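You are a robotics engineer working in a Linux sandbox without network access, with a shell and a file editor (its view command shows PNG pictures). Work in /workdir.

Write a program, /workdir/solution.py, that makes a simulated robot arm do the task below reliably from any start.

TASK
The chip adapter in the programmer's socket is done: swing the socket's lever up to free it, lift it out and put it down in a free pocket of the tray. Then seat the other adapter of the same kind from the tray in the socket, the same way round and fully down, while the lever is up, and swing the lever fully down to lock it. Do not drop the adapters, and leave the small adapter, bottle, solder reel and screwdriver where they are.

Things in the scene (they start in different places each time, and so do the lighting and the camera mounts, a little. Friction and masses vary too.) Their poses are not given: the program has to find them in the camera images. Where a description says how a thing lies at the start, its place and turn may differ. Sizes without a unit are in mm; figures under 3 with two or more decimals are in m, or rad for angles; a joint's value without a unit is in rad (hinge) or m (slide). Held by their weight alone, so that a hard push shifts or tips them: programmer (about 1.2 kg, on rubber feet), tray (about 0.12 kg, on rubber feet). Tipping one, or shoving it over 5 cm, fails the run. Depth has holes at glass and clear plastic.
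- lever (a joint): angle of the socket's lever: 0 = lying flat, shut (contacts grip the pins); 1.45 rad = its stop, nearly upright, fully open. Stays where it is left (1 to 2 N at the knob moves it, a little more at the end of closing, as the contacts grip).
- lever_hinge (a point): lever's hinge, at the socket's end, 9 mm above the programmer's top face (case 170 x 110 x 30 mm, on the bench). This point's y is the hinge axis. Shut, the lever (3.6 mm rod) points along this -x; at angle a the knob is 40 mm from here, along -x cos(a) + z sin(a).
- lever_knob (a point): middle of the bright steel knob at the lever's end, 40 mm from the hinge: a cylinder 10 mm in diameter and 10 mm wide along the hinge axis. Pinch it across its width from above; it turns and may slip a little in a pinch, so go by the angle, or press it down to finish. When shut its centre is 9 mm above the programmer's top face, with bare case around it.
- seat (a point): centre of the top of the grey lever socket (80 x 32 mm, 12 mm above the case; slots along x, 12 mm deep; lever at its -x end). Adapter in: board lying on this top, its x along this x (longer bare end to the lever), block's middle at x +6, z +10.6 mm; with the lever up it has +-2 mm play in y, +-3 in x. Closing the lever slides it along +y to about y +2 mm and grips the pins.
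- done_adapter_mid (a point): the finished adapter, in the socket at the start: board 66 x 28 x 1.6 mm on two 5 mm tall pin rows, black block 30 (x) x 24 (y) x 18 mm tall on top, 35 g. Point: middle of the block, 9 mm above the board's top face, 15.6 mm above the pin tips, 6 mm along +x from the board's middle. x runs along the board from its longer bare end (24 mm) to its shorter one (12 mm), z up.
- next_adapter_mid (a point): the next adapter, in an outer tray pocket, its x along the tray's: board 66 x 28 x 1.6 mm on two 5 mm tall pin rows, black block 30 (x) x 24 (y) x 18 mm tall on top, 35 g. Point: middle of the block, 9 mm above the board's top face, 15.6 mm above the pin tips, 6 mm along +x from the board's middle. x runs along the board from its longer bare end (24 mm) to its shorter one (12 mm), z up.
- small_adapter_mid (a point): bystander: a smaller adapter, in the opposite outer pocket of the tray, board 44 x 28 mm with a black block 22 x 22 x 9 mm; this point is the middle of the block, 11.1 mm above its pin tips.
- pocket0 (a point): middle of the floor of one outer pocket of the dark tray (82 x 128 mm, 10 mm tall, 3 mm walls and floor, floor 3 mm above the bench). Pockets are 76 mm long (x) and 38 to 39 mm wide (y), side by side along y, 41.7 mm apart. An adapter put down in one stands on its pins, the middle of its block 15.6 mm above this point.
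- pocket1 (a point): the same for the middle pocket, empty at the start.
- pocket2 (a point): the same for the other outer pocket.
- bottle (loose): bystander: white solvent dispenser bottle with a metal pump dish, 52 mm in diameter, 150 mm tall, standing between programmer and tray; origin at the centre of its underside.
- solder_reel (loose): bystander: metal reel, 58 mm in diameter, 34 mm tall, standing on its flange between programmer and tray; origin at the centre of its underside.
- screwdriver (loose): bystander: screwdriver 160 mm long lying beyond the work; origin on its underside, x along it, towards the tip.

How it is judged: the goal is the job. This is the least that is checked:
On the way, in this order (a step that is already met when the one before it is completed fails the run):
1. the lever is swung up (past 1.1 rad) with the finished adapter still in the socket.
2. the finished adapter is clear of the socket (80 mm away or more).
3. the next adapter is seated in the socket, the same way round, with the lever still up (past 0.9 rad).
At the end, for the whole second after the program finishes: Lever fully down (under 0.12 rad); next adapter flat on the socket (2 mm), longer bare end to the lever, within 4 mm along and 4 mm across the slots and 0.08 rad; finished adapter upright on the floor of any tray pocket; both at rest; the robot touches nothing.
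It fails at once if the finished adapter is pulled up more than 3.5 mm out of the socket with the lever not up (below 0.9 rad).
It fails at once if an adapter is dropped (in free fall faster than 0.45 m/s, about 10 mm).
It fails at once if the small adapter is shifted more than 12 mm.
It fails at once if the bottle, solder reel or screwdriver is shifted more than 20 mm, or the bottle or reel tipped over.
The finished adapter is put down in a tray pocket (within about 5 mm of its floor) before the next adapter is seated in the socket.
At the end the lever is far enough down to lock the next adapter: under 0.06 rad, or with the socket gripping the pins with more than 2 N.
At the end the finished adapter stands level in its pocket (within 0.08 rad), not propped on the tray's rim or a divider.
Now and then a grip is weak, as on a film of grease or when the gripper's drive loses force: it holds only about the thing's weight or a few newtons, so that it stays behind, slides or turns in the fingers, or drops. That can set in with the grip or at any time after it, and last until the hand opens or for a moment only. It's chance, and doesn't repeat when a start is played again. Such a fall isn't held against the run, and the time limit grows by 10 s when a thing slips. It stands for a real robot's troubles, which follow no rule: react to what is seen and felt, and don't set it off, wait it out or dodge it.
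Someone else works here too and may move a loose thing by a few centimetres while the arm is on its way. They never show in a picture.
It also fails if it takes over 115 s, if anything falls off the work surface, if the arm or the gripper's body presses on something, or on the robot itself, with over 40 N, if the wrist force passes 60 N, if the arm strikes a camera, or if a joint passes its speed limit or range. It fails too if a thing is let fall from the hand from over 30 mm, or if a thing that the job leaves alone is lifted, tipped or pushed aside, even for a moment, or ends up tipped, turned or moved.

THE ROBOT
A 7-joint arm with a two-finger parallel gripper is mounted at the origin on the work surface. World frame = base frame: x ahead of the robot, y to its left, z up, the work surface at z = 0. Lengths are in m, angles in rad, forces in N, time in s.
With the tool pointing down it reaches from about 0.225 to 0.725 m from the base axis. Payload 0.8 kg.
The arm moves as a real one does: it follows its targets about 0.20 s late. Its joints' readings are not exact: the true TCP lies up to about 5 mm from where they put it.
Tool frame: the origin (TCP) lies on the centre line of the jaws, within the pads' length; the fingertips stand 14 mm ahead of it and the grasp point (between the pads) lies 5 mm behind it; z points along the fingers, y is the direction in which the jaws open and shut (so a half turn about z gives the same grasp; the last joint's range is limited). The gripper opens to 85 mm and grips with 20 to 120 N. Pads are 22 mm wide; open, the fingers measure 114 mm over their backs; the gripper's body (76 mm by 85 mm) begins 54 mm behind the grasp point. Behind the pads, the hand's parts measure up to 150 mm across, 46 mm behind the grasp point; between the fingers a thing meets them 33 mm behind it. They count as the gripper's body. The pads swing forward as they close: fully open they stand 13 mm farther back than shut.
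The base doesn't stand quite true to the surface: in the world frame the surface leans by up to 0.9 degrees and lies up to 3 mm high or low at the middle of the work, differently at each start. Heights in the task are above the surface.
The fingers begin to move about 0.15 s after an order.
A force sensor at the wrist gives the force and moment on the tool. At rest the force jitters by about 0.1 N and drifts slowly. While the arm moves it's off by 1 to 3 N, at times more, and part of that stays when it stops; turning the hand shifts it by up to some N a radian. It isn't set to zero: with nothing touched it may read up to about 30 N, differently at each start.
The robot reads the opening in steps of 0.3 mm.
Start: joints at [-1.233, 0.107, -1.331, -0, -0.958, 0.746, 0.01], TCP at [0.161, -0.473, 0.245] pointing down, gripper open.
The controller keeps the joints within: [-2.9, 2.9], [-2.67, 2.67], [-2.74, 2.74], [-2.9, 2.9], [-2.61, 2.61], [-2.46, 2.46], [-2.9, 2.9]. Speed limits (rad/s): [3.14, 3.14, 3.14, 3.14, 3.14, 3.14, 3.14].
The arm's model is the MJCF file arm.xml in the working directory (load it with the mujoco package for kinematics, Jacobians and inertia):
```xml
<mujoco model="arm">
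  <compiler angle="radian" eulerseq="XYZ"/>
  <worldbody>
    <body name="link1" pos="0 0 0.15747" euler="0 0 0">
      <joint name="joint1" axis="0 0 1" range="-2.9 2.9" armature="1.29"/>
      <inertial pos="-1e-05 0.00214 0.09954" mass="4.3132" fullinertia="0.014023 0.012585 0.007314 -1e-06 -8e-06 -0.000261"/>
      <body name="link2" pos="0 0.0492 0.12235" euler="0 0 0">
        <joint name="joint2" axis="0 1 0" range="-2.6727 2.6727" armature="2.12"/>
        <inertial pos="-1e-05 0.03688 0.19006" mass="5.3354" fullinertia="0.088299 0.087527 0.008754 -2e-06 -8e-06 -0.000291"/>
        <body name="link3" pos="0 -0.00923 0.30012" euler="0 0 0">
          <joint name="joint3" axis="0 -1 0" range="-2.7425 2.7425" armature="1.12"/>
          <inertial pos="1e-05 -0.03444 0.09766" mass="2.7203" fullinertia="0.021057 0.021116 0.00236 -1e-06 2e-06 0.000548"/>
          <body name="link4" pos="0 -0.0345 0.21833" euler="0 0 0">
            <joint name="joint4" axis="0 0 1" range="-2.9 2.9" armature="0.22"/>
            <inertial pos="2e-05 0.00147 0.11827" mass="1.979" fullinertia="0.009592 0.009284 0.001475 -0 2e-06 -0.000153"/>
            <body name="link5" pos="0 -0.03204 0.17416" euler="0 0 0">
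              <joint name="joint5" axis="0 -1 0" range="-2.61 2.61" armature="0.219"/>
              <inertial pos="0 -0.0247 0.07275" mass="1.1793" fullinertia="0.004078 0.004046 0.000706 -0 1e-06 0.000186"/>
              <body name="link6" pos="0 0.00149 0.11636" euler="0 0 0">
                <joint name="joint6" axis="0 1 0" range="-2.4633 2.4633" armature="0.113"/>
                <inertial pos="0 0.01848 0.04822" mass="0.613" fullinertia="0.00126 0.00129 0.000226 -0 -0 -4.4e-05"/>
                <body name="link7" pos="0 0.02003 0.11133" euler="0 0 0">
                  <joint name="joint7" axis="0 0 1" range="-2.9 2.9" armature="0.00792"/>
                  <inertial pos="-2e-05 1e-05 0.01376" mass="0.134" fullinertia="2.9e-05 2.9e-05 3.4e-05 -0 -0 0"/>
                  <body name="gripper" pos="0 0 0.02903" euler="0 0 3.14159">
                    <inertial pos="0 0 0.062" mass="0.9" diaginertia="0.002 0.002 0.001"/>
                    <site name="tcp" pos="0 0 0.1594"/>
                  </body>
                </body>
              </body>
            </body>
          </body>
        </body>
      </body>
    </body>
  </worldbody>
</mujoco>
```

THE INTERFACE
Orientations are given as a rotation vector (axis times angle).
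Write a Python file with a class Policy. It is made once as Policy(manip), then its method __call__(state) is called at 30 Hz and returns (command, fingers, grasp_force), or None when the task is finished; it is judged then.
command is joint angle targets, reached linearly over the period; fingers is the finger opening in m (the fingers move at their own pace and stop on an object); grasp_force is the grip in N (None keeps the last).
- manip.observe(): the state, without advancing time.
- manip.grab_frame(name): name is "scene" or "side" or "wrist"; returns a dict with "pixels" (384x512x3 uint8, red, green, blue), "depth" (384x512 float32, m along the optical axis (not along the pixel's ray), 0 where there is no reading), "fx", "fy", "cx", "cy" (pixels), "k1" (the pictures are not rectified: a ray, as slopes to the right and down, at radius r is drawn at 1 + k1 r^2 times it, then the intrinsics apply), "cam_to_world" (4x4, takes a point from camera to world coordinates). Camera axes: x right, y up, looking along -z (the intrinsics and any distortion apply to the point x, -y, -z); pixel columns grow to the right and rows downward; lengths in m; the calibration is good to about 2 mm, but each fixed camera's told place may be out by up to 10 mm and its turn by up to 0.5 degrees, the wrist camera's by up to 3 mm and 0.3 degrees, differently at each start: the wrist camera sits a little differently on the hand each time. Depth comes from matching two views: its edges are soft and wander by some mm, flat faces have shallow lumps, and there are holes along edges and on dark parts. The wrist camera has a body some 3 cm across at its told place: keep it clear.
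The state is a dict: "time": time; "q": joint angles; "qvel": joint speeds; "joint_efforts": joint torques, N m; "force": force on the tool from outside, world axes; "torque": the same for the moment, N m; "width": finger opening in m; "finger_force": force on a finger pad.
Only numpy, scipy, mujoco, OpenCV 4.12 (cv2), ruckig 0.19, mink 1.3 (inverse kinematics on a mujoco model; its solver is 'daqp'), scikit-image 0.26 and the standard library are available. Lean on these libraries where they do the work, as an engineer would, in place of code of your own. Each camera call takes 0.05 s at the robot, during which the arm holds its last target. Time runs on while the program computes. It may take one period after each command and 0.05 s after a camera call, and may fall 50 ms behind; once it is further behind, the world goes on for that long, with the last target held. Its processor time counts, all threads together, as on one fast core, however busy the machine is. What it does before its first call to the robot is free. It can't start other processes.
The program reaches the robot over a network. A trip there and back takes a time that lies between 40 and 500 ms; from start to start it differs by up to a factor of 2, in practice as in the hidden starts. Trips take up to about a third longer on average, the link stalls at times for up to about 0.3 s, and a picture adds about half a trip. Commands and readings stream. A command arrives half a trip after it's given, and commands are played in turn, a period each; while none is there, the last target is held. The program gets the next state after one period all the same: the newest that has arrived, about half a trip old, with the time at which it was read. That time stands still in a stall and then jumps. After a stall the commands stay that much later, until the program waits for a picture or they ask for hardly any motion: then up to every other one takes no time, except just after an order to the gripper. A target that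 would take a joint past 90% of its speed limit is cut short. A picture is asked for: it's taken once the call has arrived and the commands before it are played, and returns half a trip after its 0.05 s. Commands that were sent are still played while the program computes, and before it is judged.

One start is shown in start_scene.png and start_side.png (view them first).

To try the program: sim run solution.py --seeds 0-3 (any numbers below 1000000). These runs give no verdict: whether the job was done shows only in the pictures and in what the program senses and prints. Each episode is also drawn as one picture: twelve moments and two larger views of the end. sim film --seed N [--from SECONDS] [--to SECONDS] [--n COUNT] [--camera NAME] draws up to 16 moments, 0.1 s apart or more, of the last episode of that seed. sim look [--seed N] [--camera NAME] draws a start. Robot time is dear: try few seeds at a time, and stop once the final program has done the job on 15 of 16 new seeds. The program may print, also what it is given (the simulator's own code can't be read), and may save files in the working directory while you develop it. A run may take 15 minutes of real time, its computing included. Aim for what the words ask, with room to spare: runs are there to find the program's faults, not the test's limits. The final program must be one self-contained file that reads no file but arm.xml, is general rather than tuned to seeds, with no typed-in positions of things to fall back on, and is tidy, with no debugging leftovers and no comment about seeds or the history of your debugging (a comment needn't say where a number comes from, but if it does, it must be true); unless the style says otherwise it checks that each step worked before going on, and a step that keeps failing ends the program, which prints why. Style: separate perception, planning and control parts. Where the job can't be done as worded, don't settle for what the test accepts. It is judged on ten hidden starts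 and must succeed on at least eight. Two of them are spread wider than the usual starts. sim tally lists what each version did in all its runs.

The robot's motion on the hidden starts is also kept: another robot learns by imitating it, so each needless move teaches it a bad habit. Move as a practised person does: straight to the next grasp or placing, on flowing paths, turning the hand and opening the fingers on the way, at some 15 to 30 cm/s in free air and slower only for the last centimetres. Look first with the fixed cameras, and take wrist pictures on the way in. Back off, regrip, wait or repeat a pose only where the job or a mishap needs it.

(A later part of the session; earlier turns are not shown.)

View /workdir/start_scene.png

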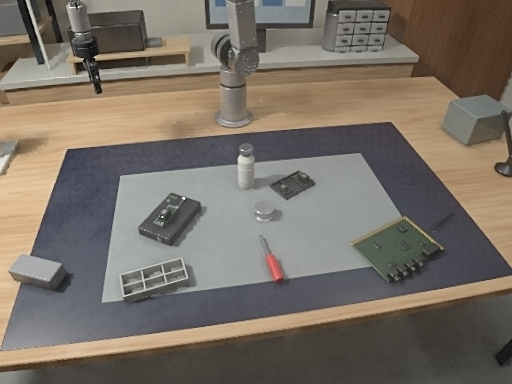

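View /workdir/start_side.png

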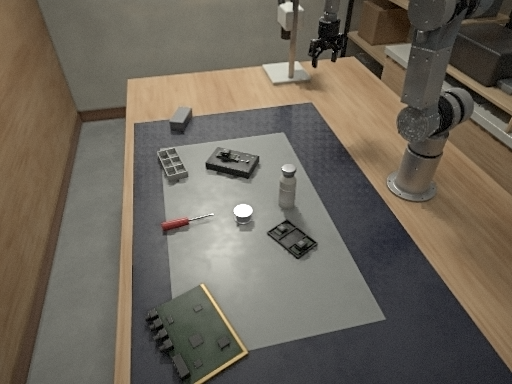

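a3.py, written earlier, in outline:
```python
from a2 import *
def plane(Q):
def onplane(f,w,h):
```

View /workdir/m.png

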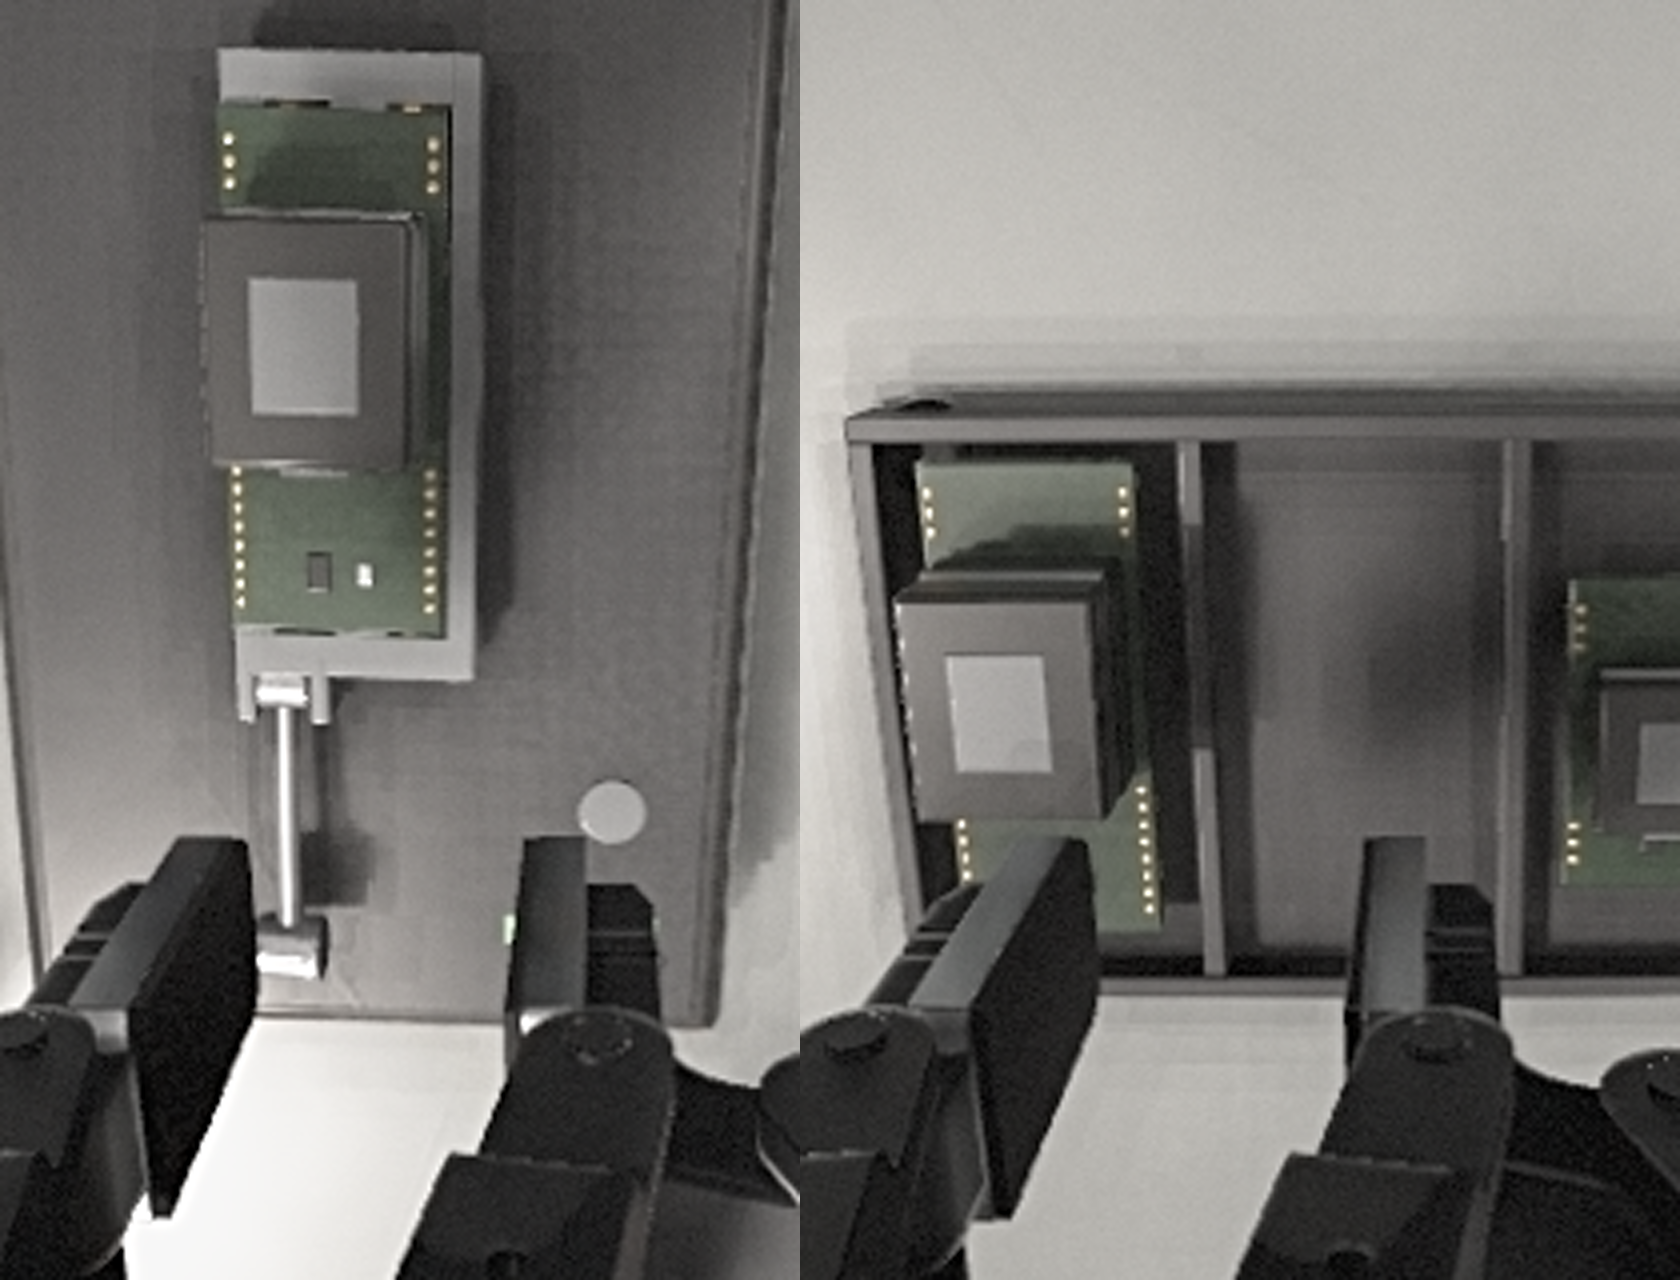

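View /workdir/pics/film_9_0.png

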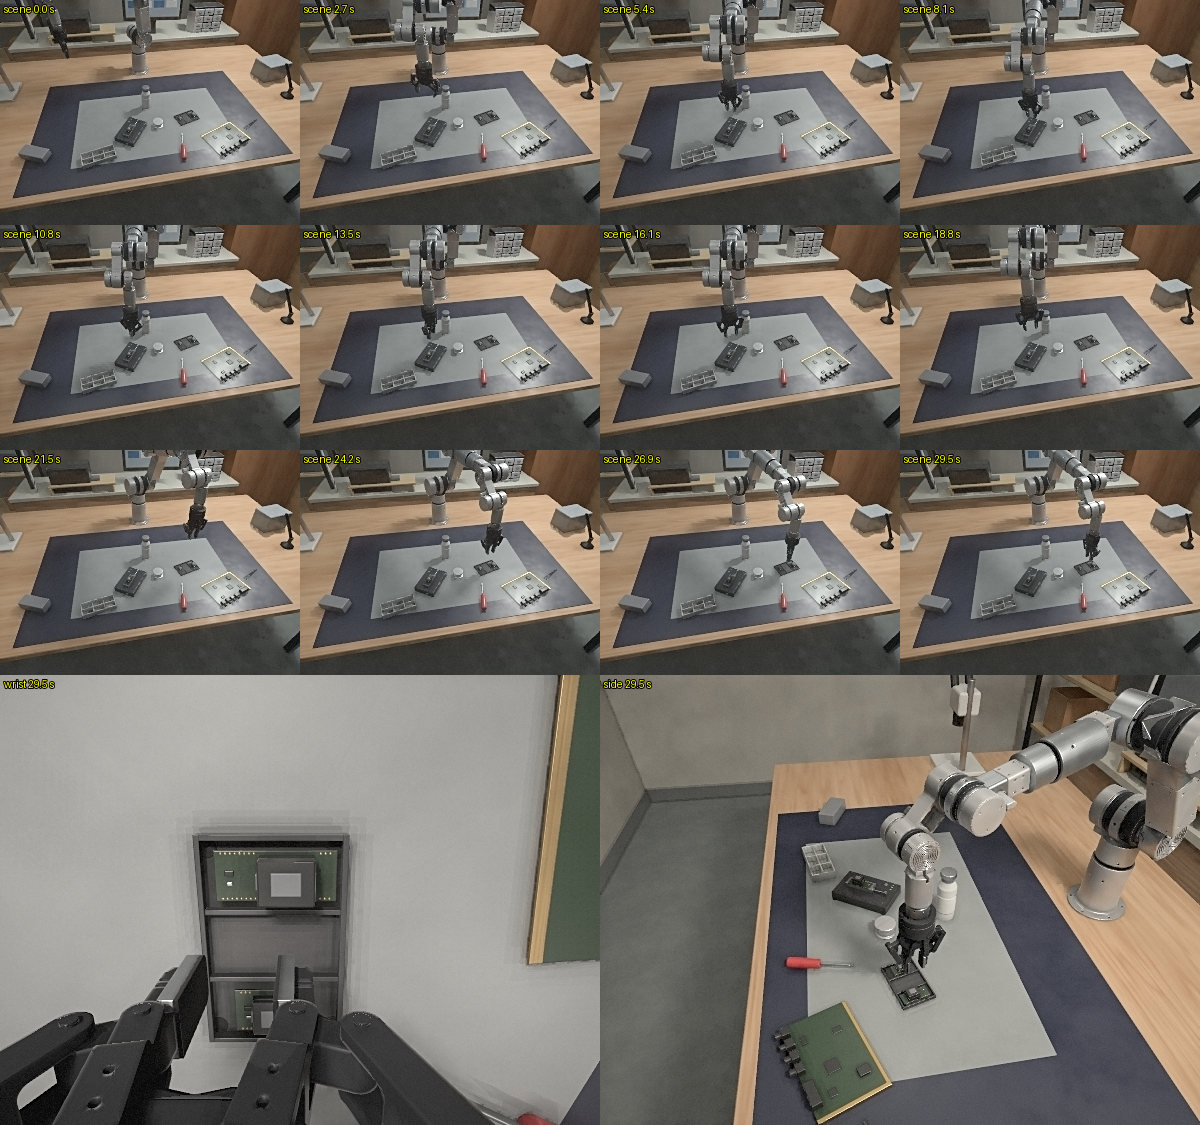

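```bash
cd /workdir; cat > a4.py <<'E'
from a3 import *
X=np.linalg.inv(fk(F[1]['st']['q']))@F[1]['cam_to_world']
def plot(f,w):
    g=dict(f);g['cam_to_world']=X;P=cloud(g);k=(f['depth']>0)&(P[...,2]<.03)&(P[...,2]>-.04);P=P[k]*1e3
    out=[]
    for s in(-1,1):
        Q=P.copy();Q[:,1]=s*Q[:,1]-w*500;Q=Q[(Q[:,1]>-8)&(Q[:,1]<22)]
        for a,b,c in((0,2,1),(1,2,0)):
            I=np.zeros((400,300,3),'u1')
            for t in range(-40,40,10):
                cv2.line(I,(150+6*t,0),(150+6*t,400),(60,60,60) if t else (140,140,140));cv2.line(I,(0,240+6*t),(300,240+6*t),(60,60,60) if t else (140,140,140))
            u=(150+6*Q[:,a]).astype(int);v=(240+6*Q[:,b]).astype(int);k=(u>=0)&(u<300)&(v>=0)&(v<400)
            I[v[k],u[k]]=cv2.applyColorMap(np.clip((Q[k,c]+15)*8,0,255).astype('u1')[:,None],cv2.COLORMAP_TURBO)[:,0]
            out.append(cv2.dilate(I,np.ones((2,2))))
    return np.hstack(out)
S=[pickle.load(open(f'data/s{s}.pkl','rb'))['wrist'] for s in range(8)]
cv2.imwrite('m.png',np.vstack([plot(F[2],.03),plot(S[0],.085),plot(S[1],.085)]))
cv2.imwrite('m2.png',cv2.resize(np.vstack([np.hstack([s['pixels'][220:,:380,::-1] for s in S[i:i+2]]) for i in (0,2,4,6)]),None,fx=2,fy=2))
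np.set_printoptions(precision=1,linewidth=220)
f=F[7];print(cloud(f)[160:222,310,2]*1e3);print(cloud(f)[190,225:370,2]*1e3)
E
python a4.py
```

View /workdir/m.png

View /workdir/m2.png

```text
[ 37.9  39.6  41.   41.7  43.3  44.6  47.5  49.   50.6  53.   54.8  56.6  57.9  60.2  60.   61.1  60.   60.8  60.5  60.7  60.1  60.2  60.9  59.7  61.3  60.9  59.6  60.7  59.3  60.4  59.9  60.5  59.2  60.2  60.4  60.3
  60.4  60.8  61.   60.2  59.6  61.3  58.4  59.7  60.4  59.4 268.9 268.9  36.8  31.9  29.6  29.5  28.9  28.5  28.9  28.5  29.1  29.4  28.2  28.4  29.9  29.6]
[ 29.9  30.3  30.   30.2  30.1  32.1  29.5  29.4  31.   31.3  33.7  37.6  39.5  42.   41.8  41.4  41.   41.1  40.4  41.   41.2  42.8  42.4  42.9  41.9  42.8  43.6  42.4  42.6  41.6  43.   43.3  42.8  42.4  44.9  43.9
  43.6  42.6  43.3  42.5  42.4  42.2  42.5  42.6  42.6  43.1  42.2  41.7  42.8  42.6  42.4  42.4  42.8  41.9  42.9  44.3  48.2  51.9  54.8  57.7  58.3  58.5  60.5  60.4  59.3  61.4  59.8  60.2  59.9  60.9  60.6  60.1
  60.2  60.4  60.1  60.7  60.   60.3  60.4  60.8  59.3  60.2  60.8  60.3  59.9  59.9  60.6  59.9  59.7  59.8  59.2  59.   61.   60.5  59.8  60.   61.   60.4  60.1  61.2 268.9  60.7  59.7  60.3  59.6  59.5  58.2  52.8
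  47.1  43.6  42.8  41.6  42.7  41.7  42.2  42.5  42.2  41.7  41.   41.8  41.1  40.   39.9  39.5  40.4  40.4  39.3  36.8  32.1  29.9  29.3  28.5  28.1  28.5  29.   28.   29.1  28.9  28.8  30.   27.8  28.2  29.2  29.1
  29.6]
```

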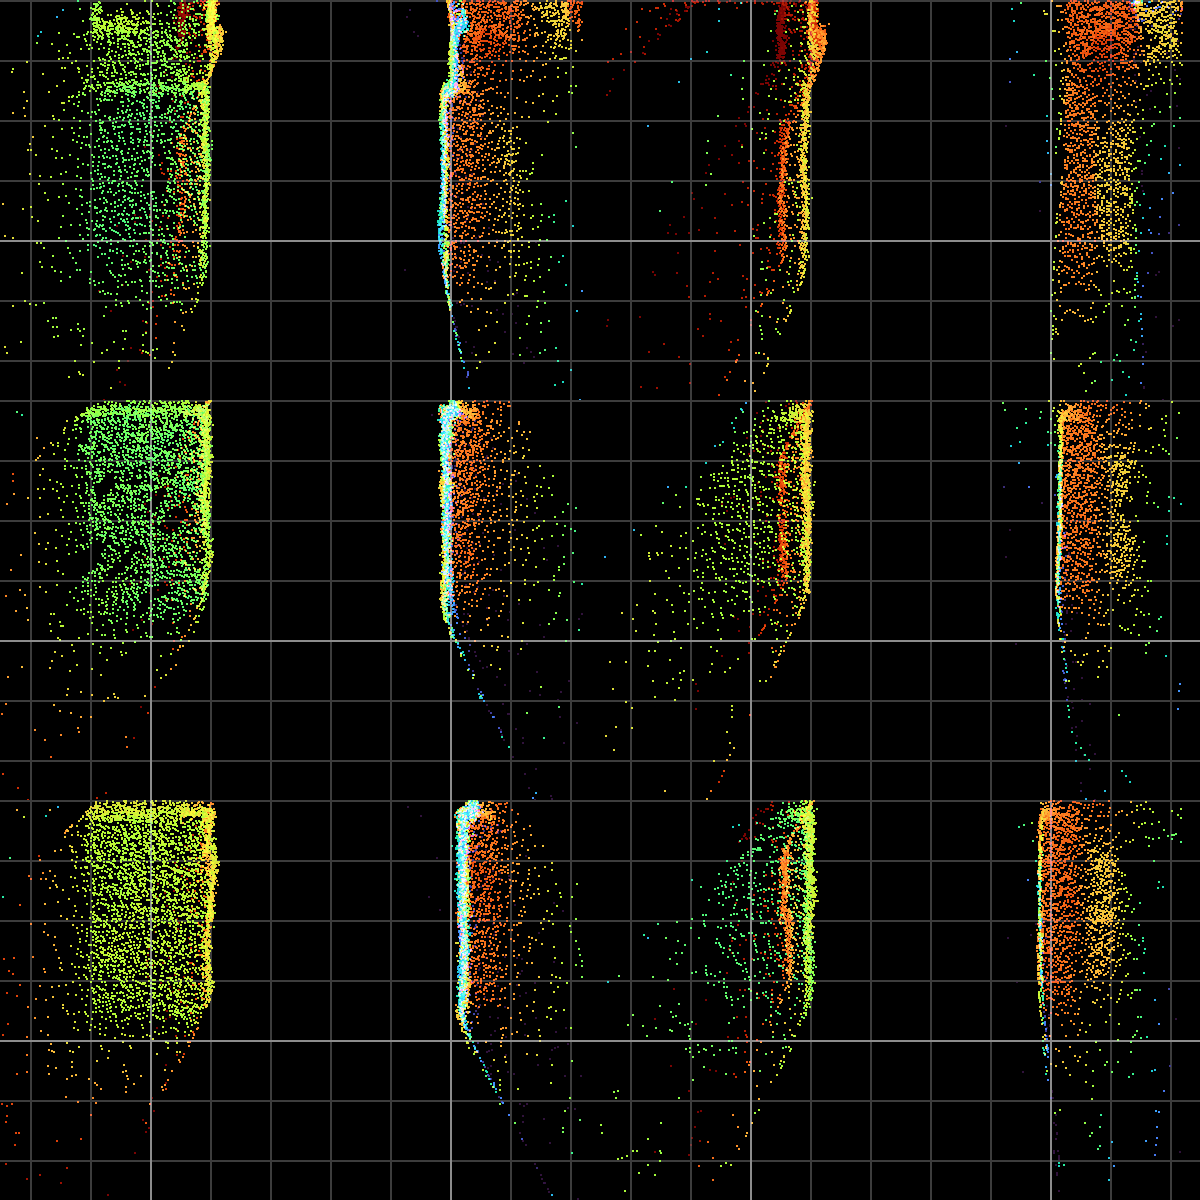

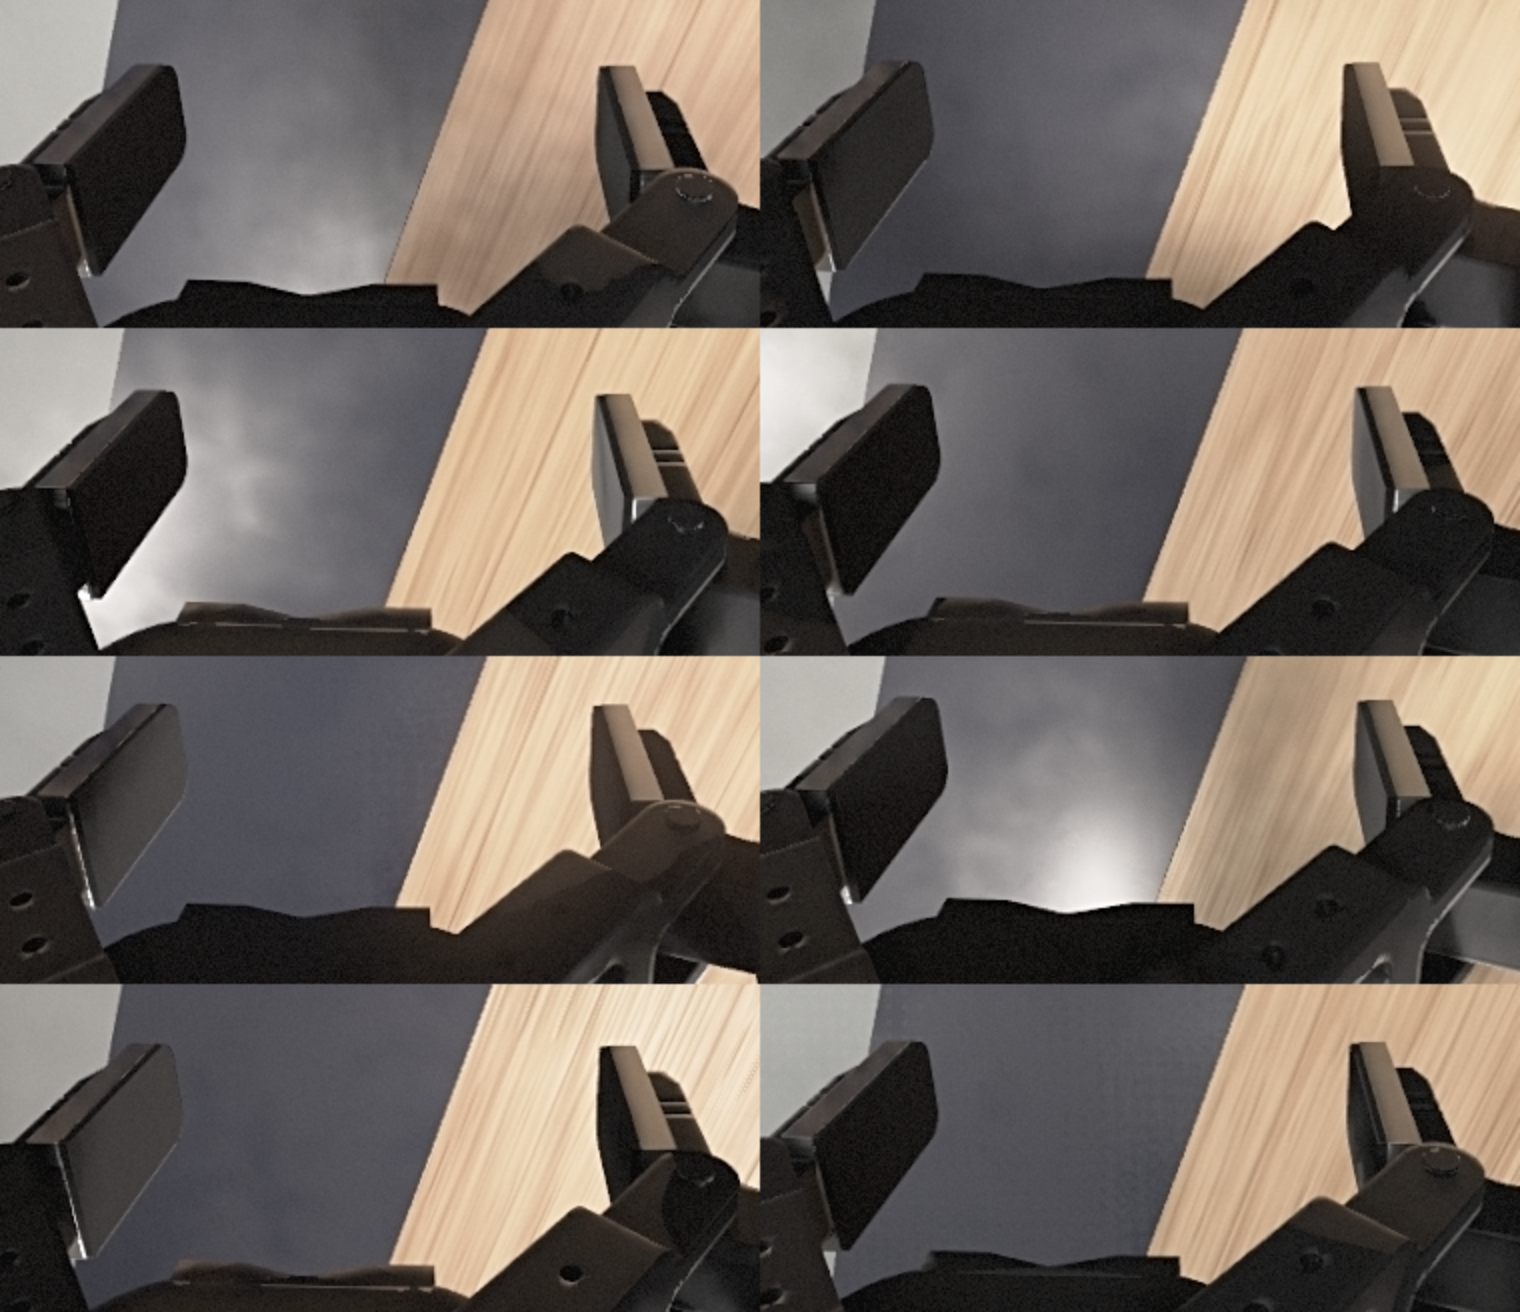

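```bash
cd /workdir; cat > a5.py <<'E'
from a3 import *
X=np.linalg.inv(fk(F[1]['st']['q']))@F[1]['cam_to_world']
print(X)
def cal(f,w,tip):
    g=dict(f);g['cam_to_world']=X;P=cloud(g)*1e3;ok=f['depth']>0;x,y,z=P[...,0],P[...,1],P[...,2];w*=500
    band=ok&(z>tip-32)&(z<tip-9)
    yl=np.median(y[band&(abs(x)<6)&(abs(y+w)<5)])+w
    k=band&(abs(x-2)<4)&(abs(y-w)<5);yr=np.median(y[k])-w if k.sum()>20 else np.nan
    xs=[np.median(x[band&(abs(y-yl-s*(w+3.5))<1.7)&(abs(x-10)<6)]) for s in(-1,1)]
    g['depth']=np.ones((384,512));c=X[:3,3]*1e3;r=cloud(g)*1e3-c
    zs=[];zc=[]
    for s,xx in zip((-1,1),xs):
        Q=c+r*((xx-c[0])/r[...,0])[...,None]
        col=(abs(Q[...,1]-yl-s*(w+3.5))<1.7)&(abs(Q[...,2]-tip)<12)
        near=col&ok&(z<tip+25);far=col&ok&(z>tip+25)
        zs.append((np.percentile(Q[near,2],97),np.percentile(Q[far,2],3)))
        zz=np.arange(tip-8,tip+8,.1);G=np.stack(np.broadcast_arrays(xx,yl+s*(w+np.arange(2,5.1,.5))[:,None],zz),-1)/1e3
        I=cv2.remap(cv2.GaussianBlur(f['pixels'].astype('f4'),(0,0),.7),proj(g,G).astype('f4'),None,2).mean(0);d=np.linalg.norm(I[10:]-I[:-10],axis=1);zc.append(zz[5+d.argmax()])
    k=ok&(abs(x)<7)&(abs(y-yl+w+1.2)<.6)&(abs(z-tip+38)<5)
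    print('yl %.2f yr %.2f'%(yl,yr),'x',np.round(xs,2),'ztip depth',np.round(zs,1).ravel(),'colour',np.round(zc,1),'rear %.1f'%np.median(z[k]))
for s in range(8):cal(pickle.load(open(f'data/s{s}.pkl','rb'))['wrist'],.0853,1)
for f in F: w=f['st']['width'];print(w,end=' ');cal(f,w,1 if w>.08 else 13)
out=[]
for i,hh in((2,.042),(3,.042),(7,.042),(4,.039),(2,.03)):
    f=F[i];P=cloud(f);w=plane(P[f['depth']>0][::5]);a=np.radians(-32.2)
    u,v=np.mgrid[.085:-.115:-.0002,.04:-.04:-.0002];x=.6628+u*np.cos(a)-v*np.sin(a);y=-.1424+u*np.sin(a)+v*np.cos(a)
    I=cv2.remap(f['pixels'][...,::-1].copy(),proj(f,np.stack([x,y,w[0]*x+w[1]*y+w[2]+hh],-1)).astype('f4'),None,2)
    I[25::50,::5]=(0,0,255);I[::5,::50]=(0,0,255);out.append(I)
cv2.imwrite('m.png',np.hstack(out))
E
python a5.py 2>/dev/null
```

View /workdir/m.png

```text
[[-0.0001  0.957   0.2901  0.0739]
 [ 1.     -0.0001  0.0008  0.0249]
 [ 0.0008  0.2901 -0.957  -0.1289]
 [ 0.      0.      0.      1.    ]]
yl 0.91 yr 1.38 x [9.38 9.45] ztip depth [-6.6 -1.7 -5.6 -2.3] colour [-4.5 -4.3] rear -38.6
yl -2.03 yr -1.89 x [9.88 9.84] ztip depth [-5.2 -3.8 -4.7 -0.2] colour [-3.9 -3.5] rear -38.9
yl 0.63 yr 0.42 x [9.18 8.7 ] ztip depth [-4.5 -2.1 -3.3  1. ] colour [-3.2 -2.9] rear -37.2
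yl -0.10 yr 0.52 x [10.79 10.95] ztip depth [-5.1 -4.3 -5.2 -1.8] colour [-3.8 -4. ] rear -38.7
yl -0.15 yr 0.16 x [11.33 11.66] ztip depth [-2.7  1.  -2.3  1.3] colour [-1.3 -1.1] rear -35.3
yl 0.70 yr 0.76 x [13.29 13.09] ztip depth [-2.2  0.7 -4.4 -2.6] colour [-2.  -2.1] rear -35.8
yl 0.45 yr 1.40 x [10.42 10.56] ztip depth [-5.3 -0.9 -5.3 -1.9] colour [-4.7 -4.8] rear -39.3
yl -0.63 yr -0.71 x [11.09 11.2 ] ztip depth [-6.6 -5.7 -4.9 -1.4] colour [-5.1 -4.4] rear -38.6
0.084968 yl 0.89 yr 1.19 x [9.12 9.46] ztip depth [-5.  -1.8 -5.6 -2.3] colour [-4.  -4.2] rear -38.6
0.084968 yl 0.86 yr 0.95 x [9.39 9.46] ztip depth [-4.9 -3.2 -6.5 -2.3] colour [-4.4 -4.2] rear -38.8
0.029928 yl 1.04 yr nan x [9.17 9.05] ztip depth [ 7.6 10.2  8.8  9.8] colour [8.6 9.3] rear -26.4
0.029928 yl 1.06 yr 1.10 x [9.07 8.94] ztip depth [ 8.4 11.4 11.  11. ] colour [8.8 9.4] rear -26.5
0.009976 yl 1.06 yr nan x [9.25 9.36] ztip depth [ 8.1 11.1  9.9 10.1] colour [9.5 9.3] rear -25.8
0.0
```

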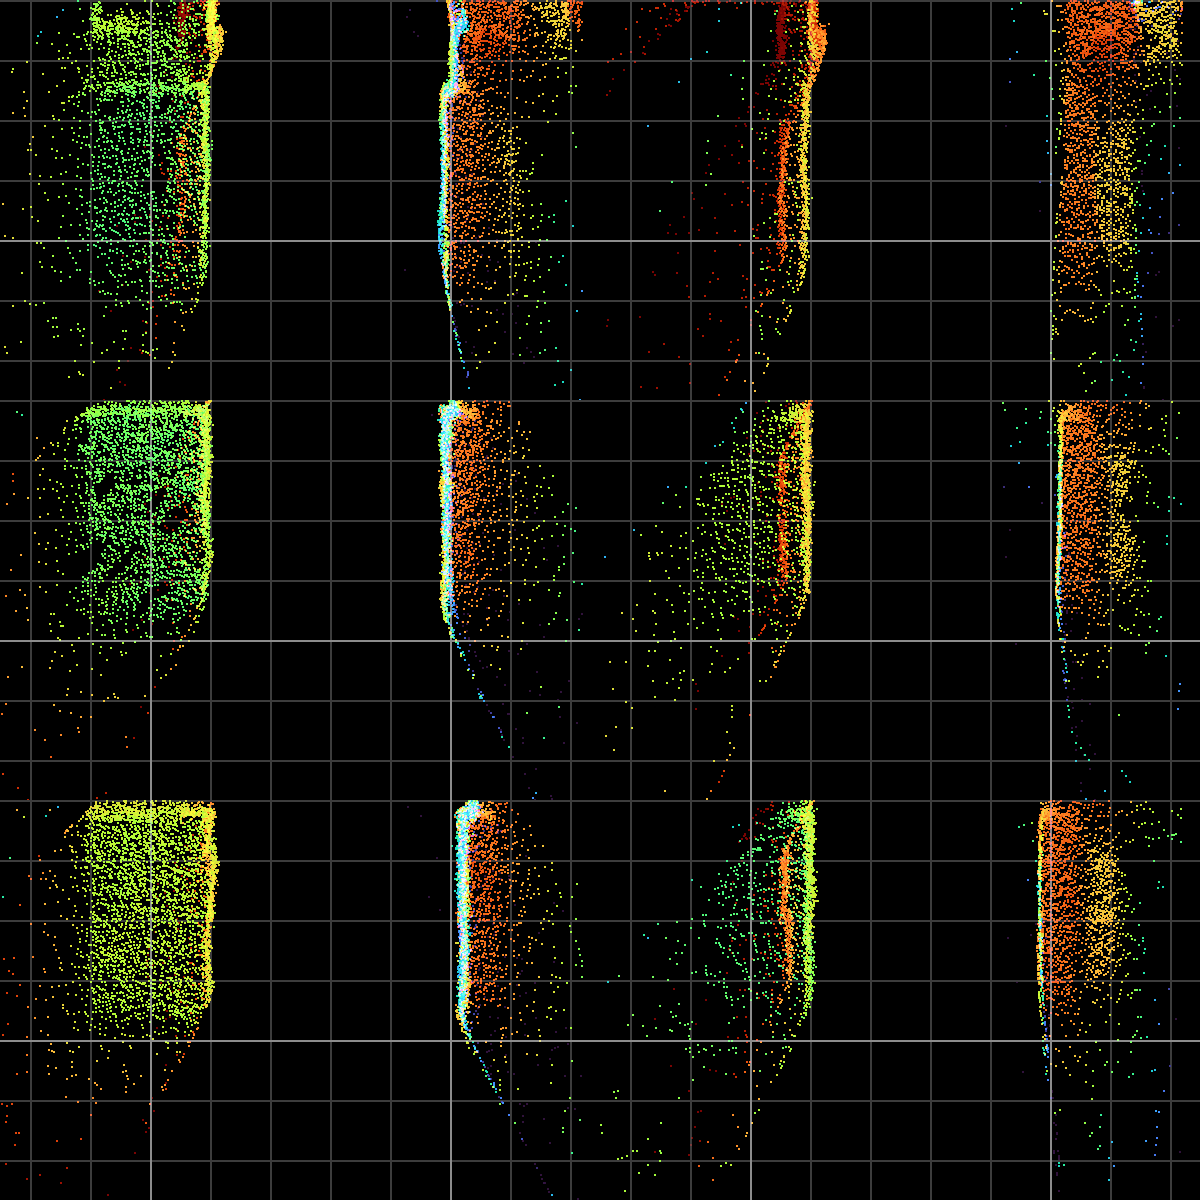

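```bash
cd /workdir; sed -i 's/^for f in F: w=/for f in F[6:]: w=/; s/^for s in range(8):cal/for s in range(0):cal/' a5.py; python a5.py 2>&1 | tail -8
```

View /workdir/m.png

```text
 [ 0.0008  0.2901 -0.957  -0.1289]
 [ 0.      0.      0.      1.    ]]
0.045064 yl 1.04 yr 1.84 x [9.26 9.39] ztip depth [5.9 8.8 6.1 8. ] colour [ 6.7 12.7] rear -27.6
0.045064 yl 1.08 yr 1.87 x [9.37 9.36] ztip depth [5.6 8.6 6.2 8.1] colour [6.4 6.8] rear -27.6
0.029928 yl 1.21 yr 1.29 x [9.36 8.88] ztip depth [ 5.8 10.8  8.1 12.7] colour [8.3 9.6] rear -25.7
0.029928 yl 1.13 yr 1.05 x [9.2  9.06] ztip depth [7.5 9.2 7.8 8.7] colour [16.6  9.2] rear -26.3
0.029928 yl 1.09 yr 0.82 x [9.17 9.06] ztip depth [24.5  9.6  8.7 10.7] colour [8.9 9.3] rear -26.0
0.029928 yl 0.87 yr 1.09 x [9.35 9.09] ztip depth [ 7.7  9.   8.6 10.7] colour [8.3 8.9] rear -26.7
```

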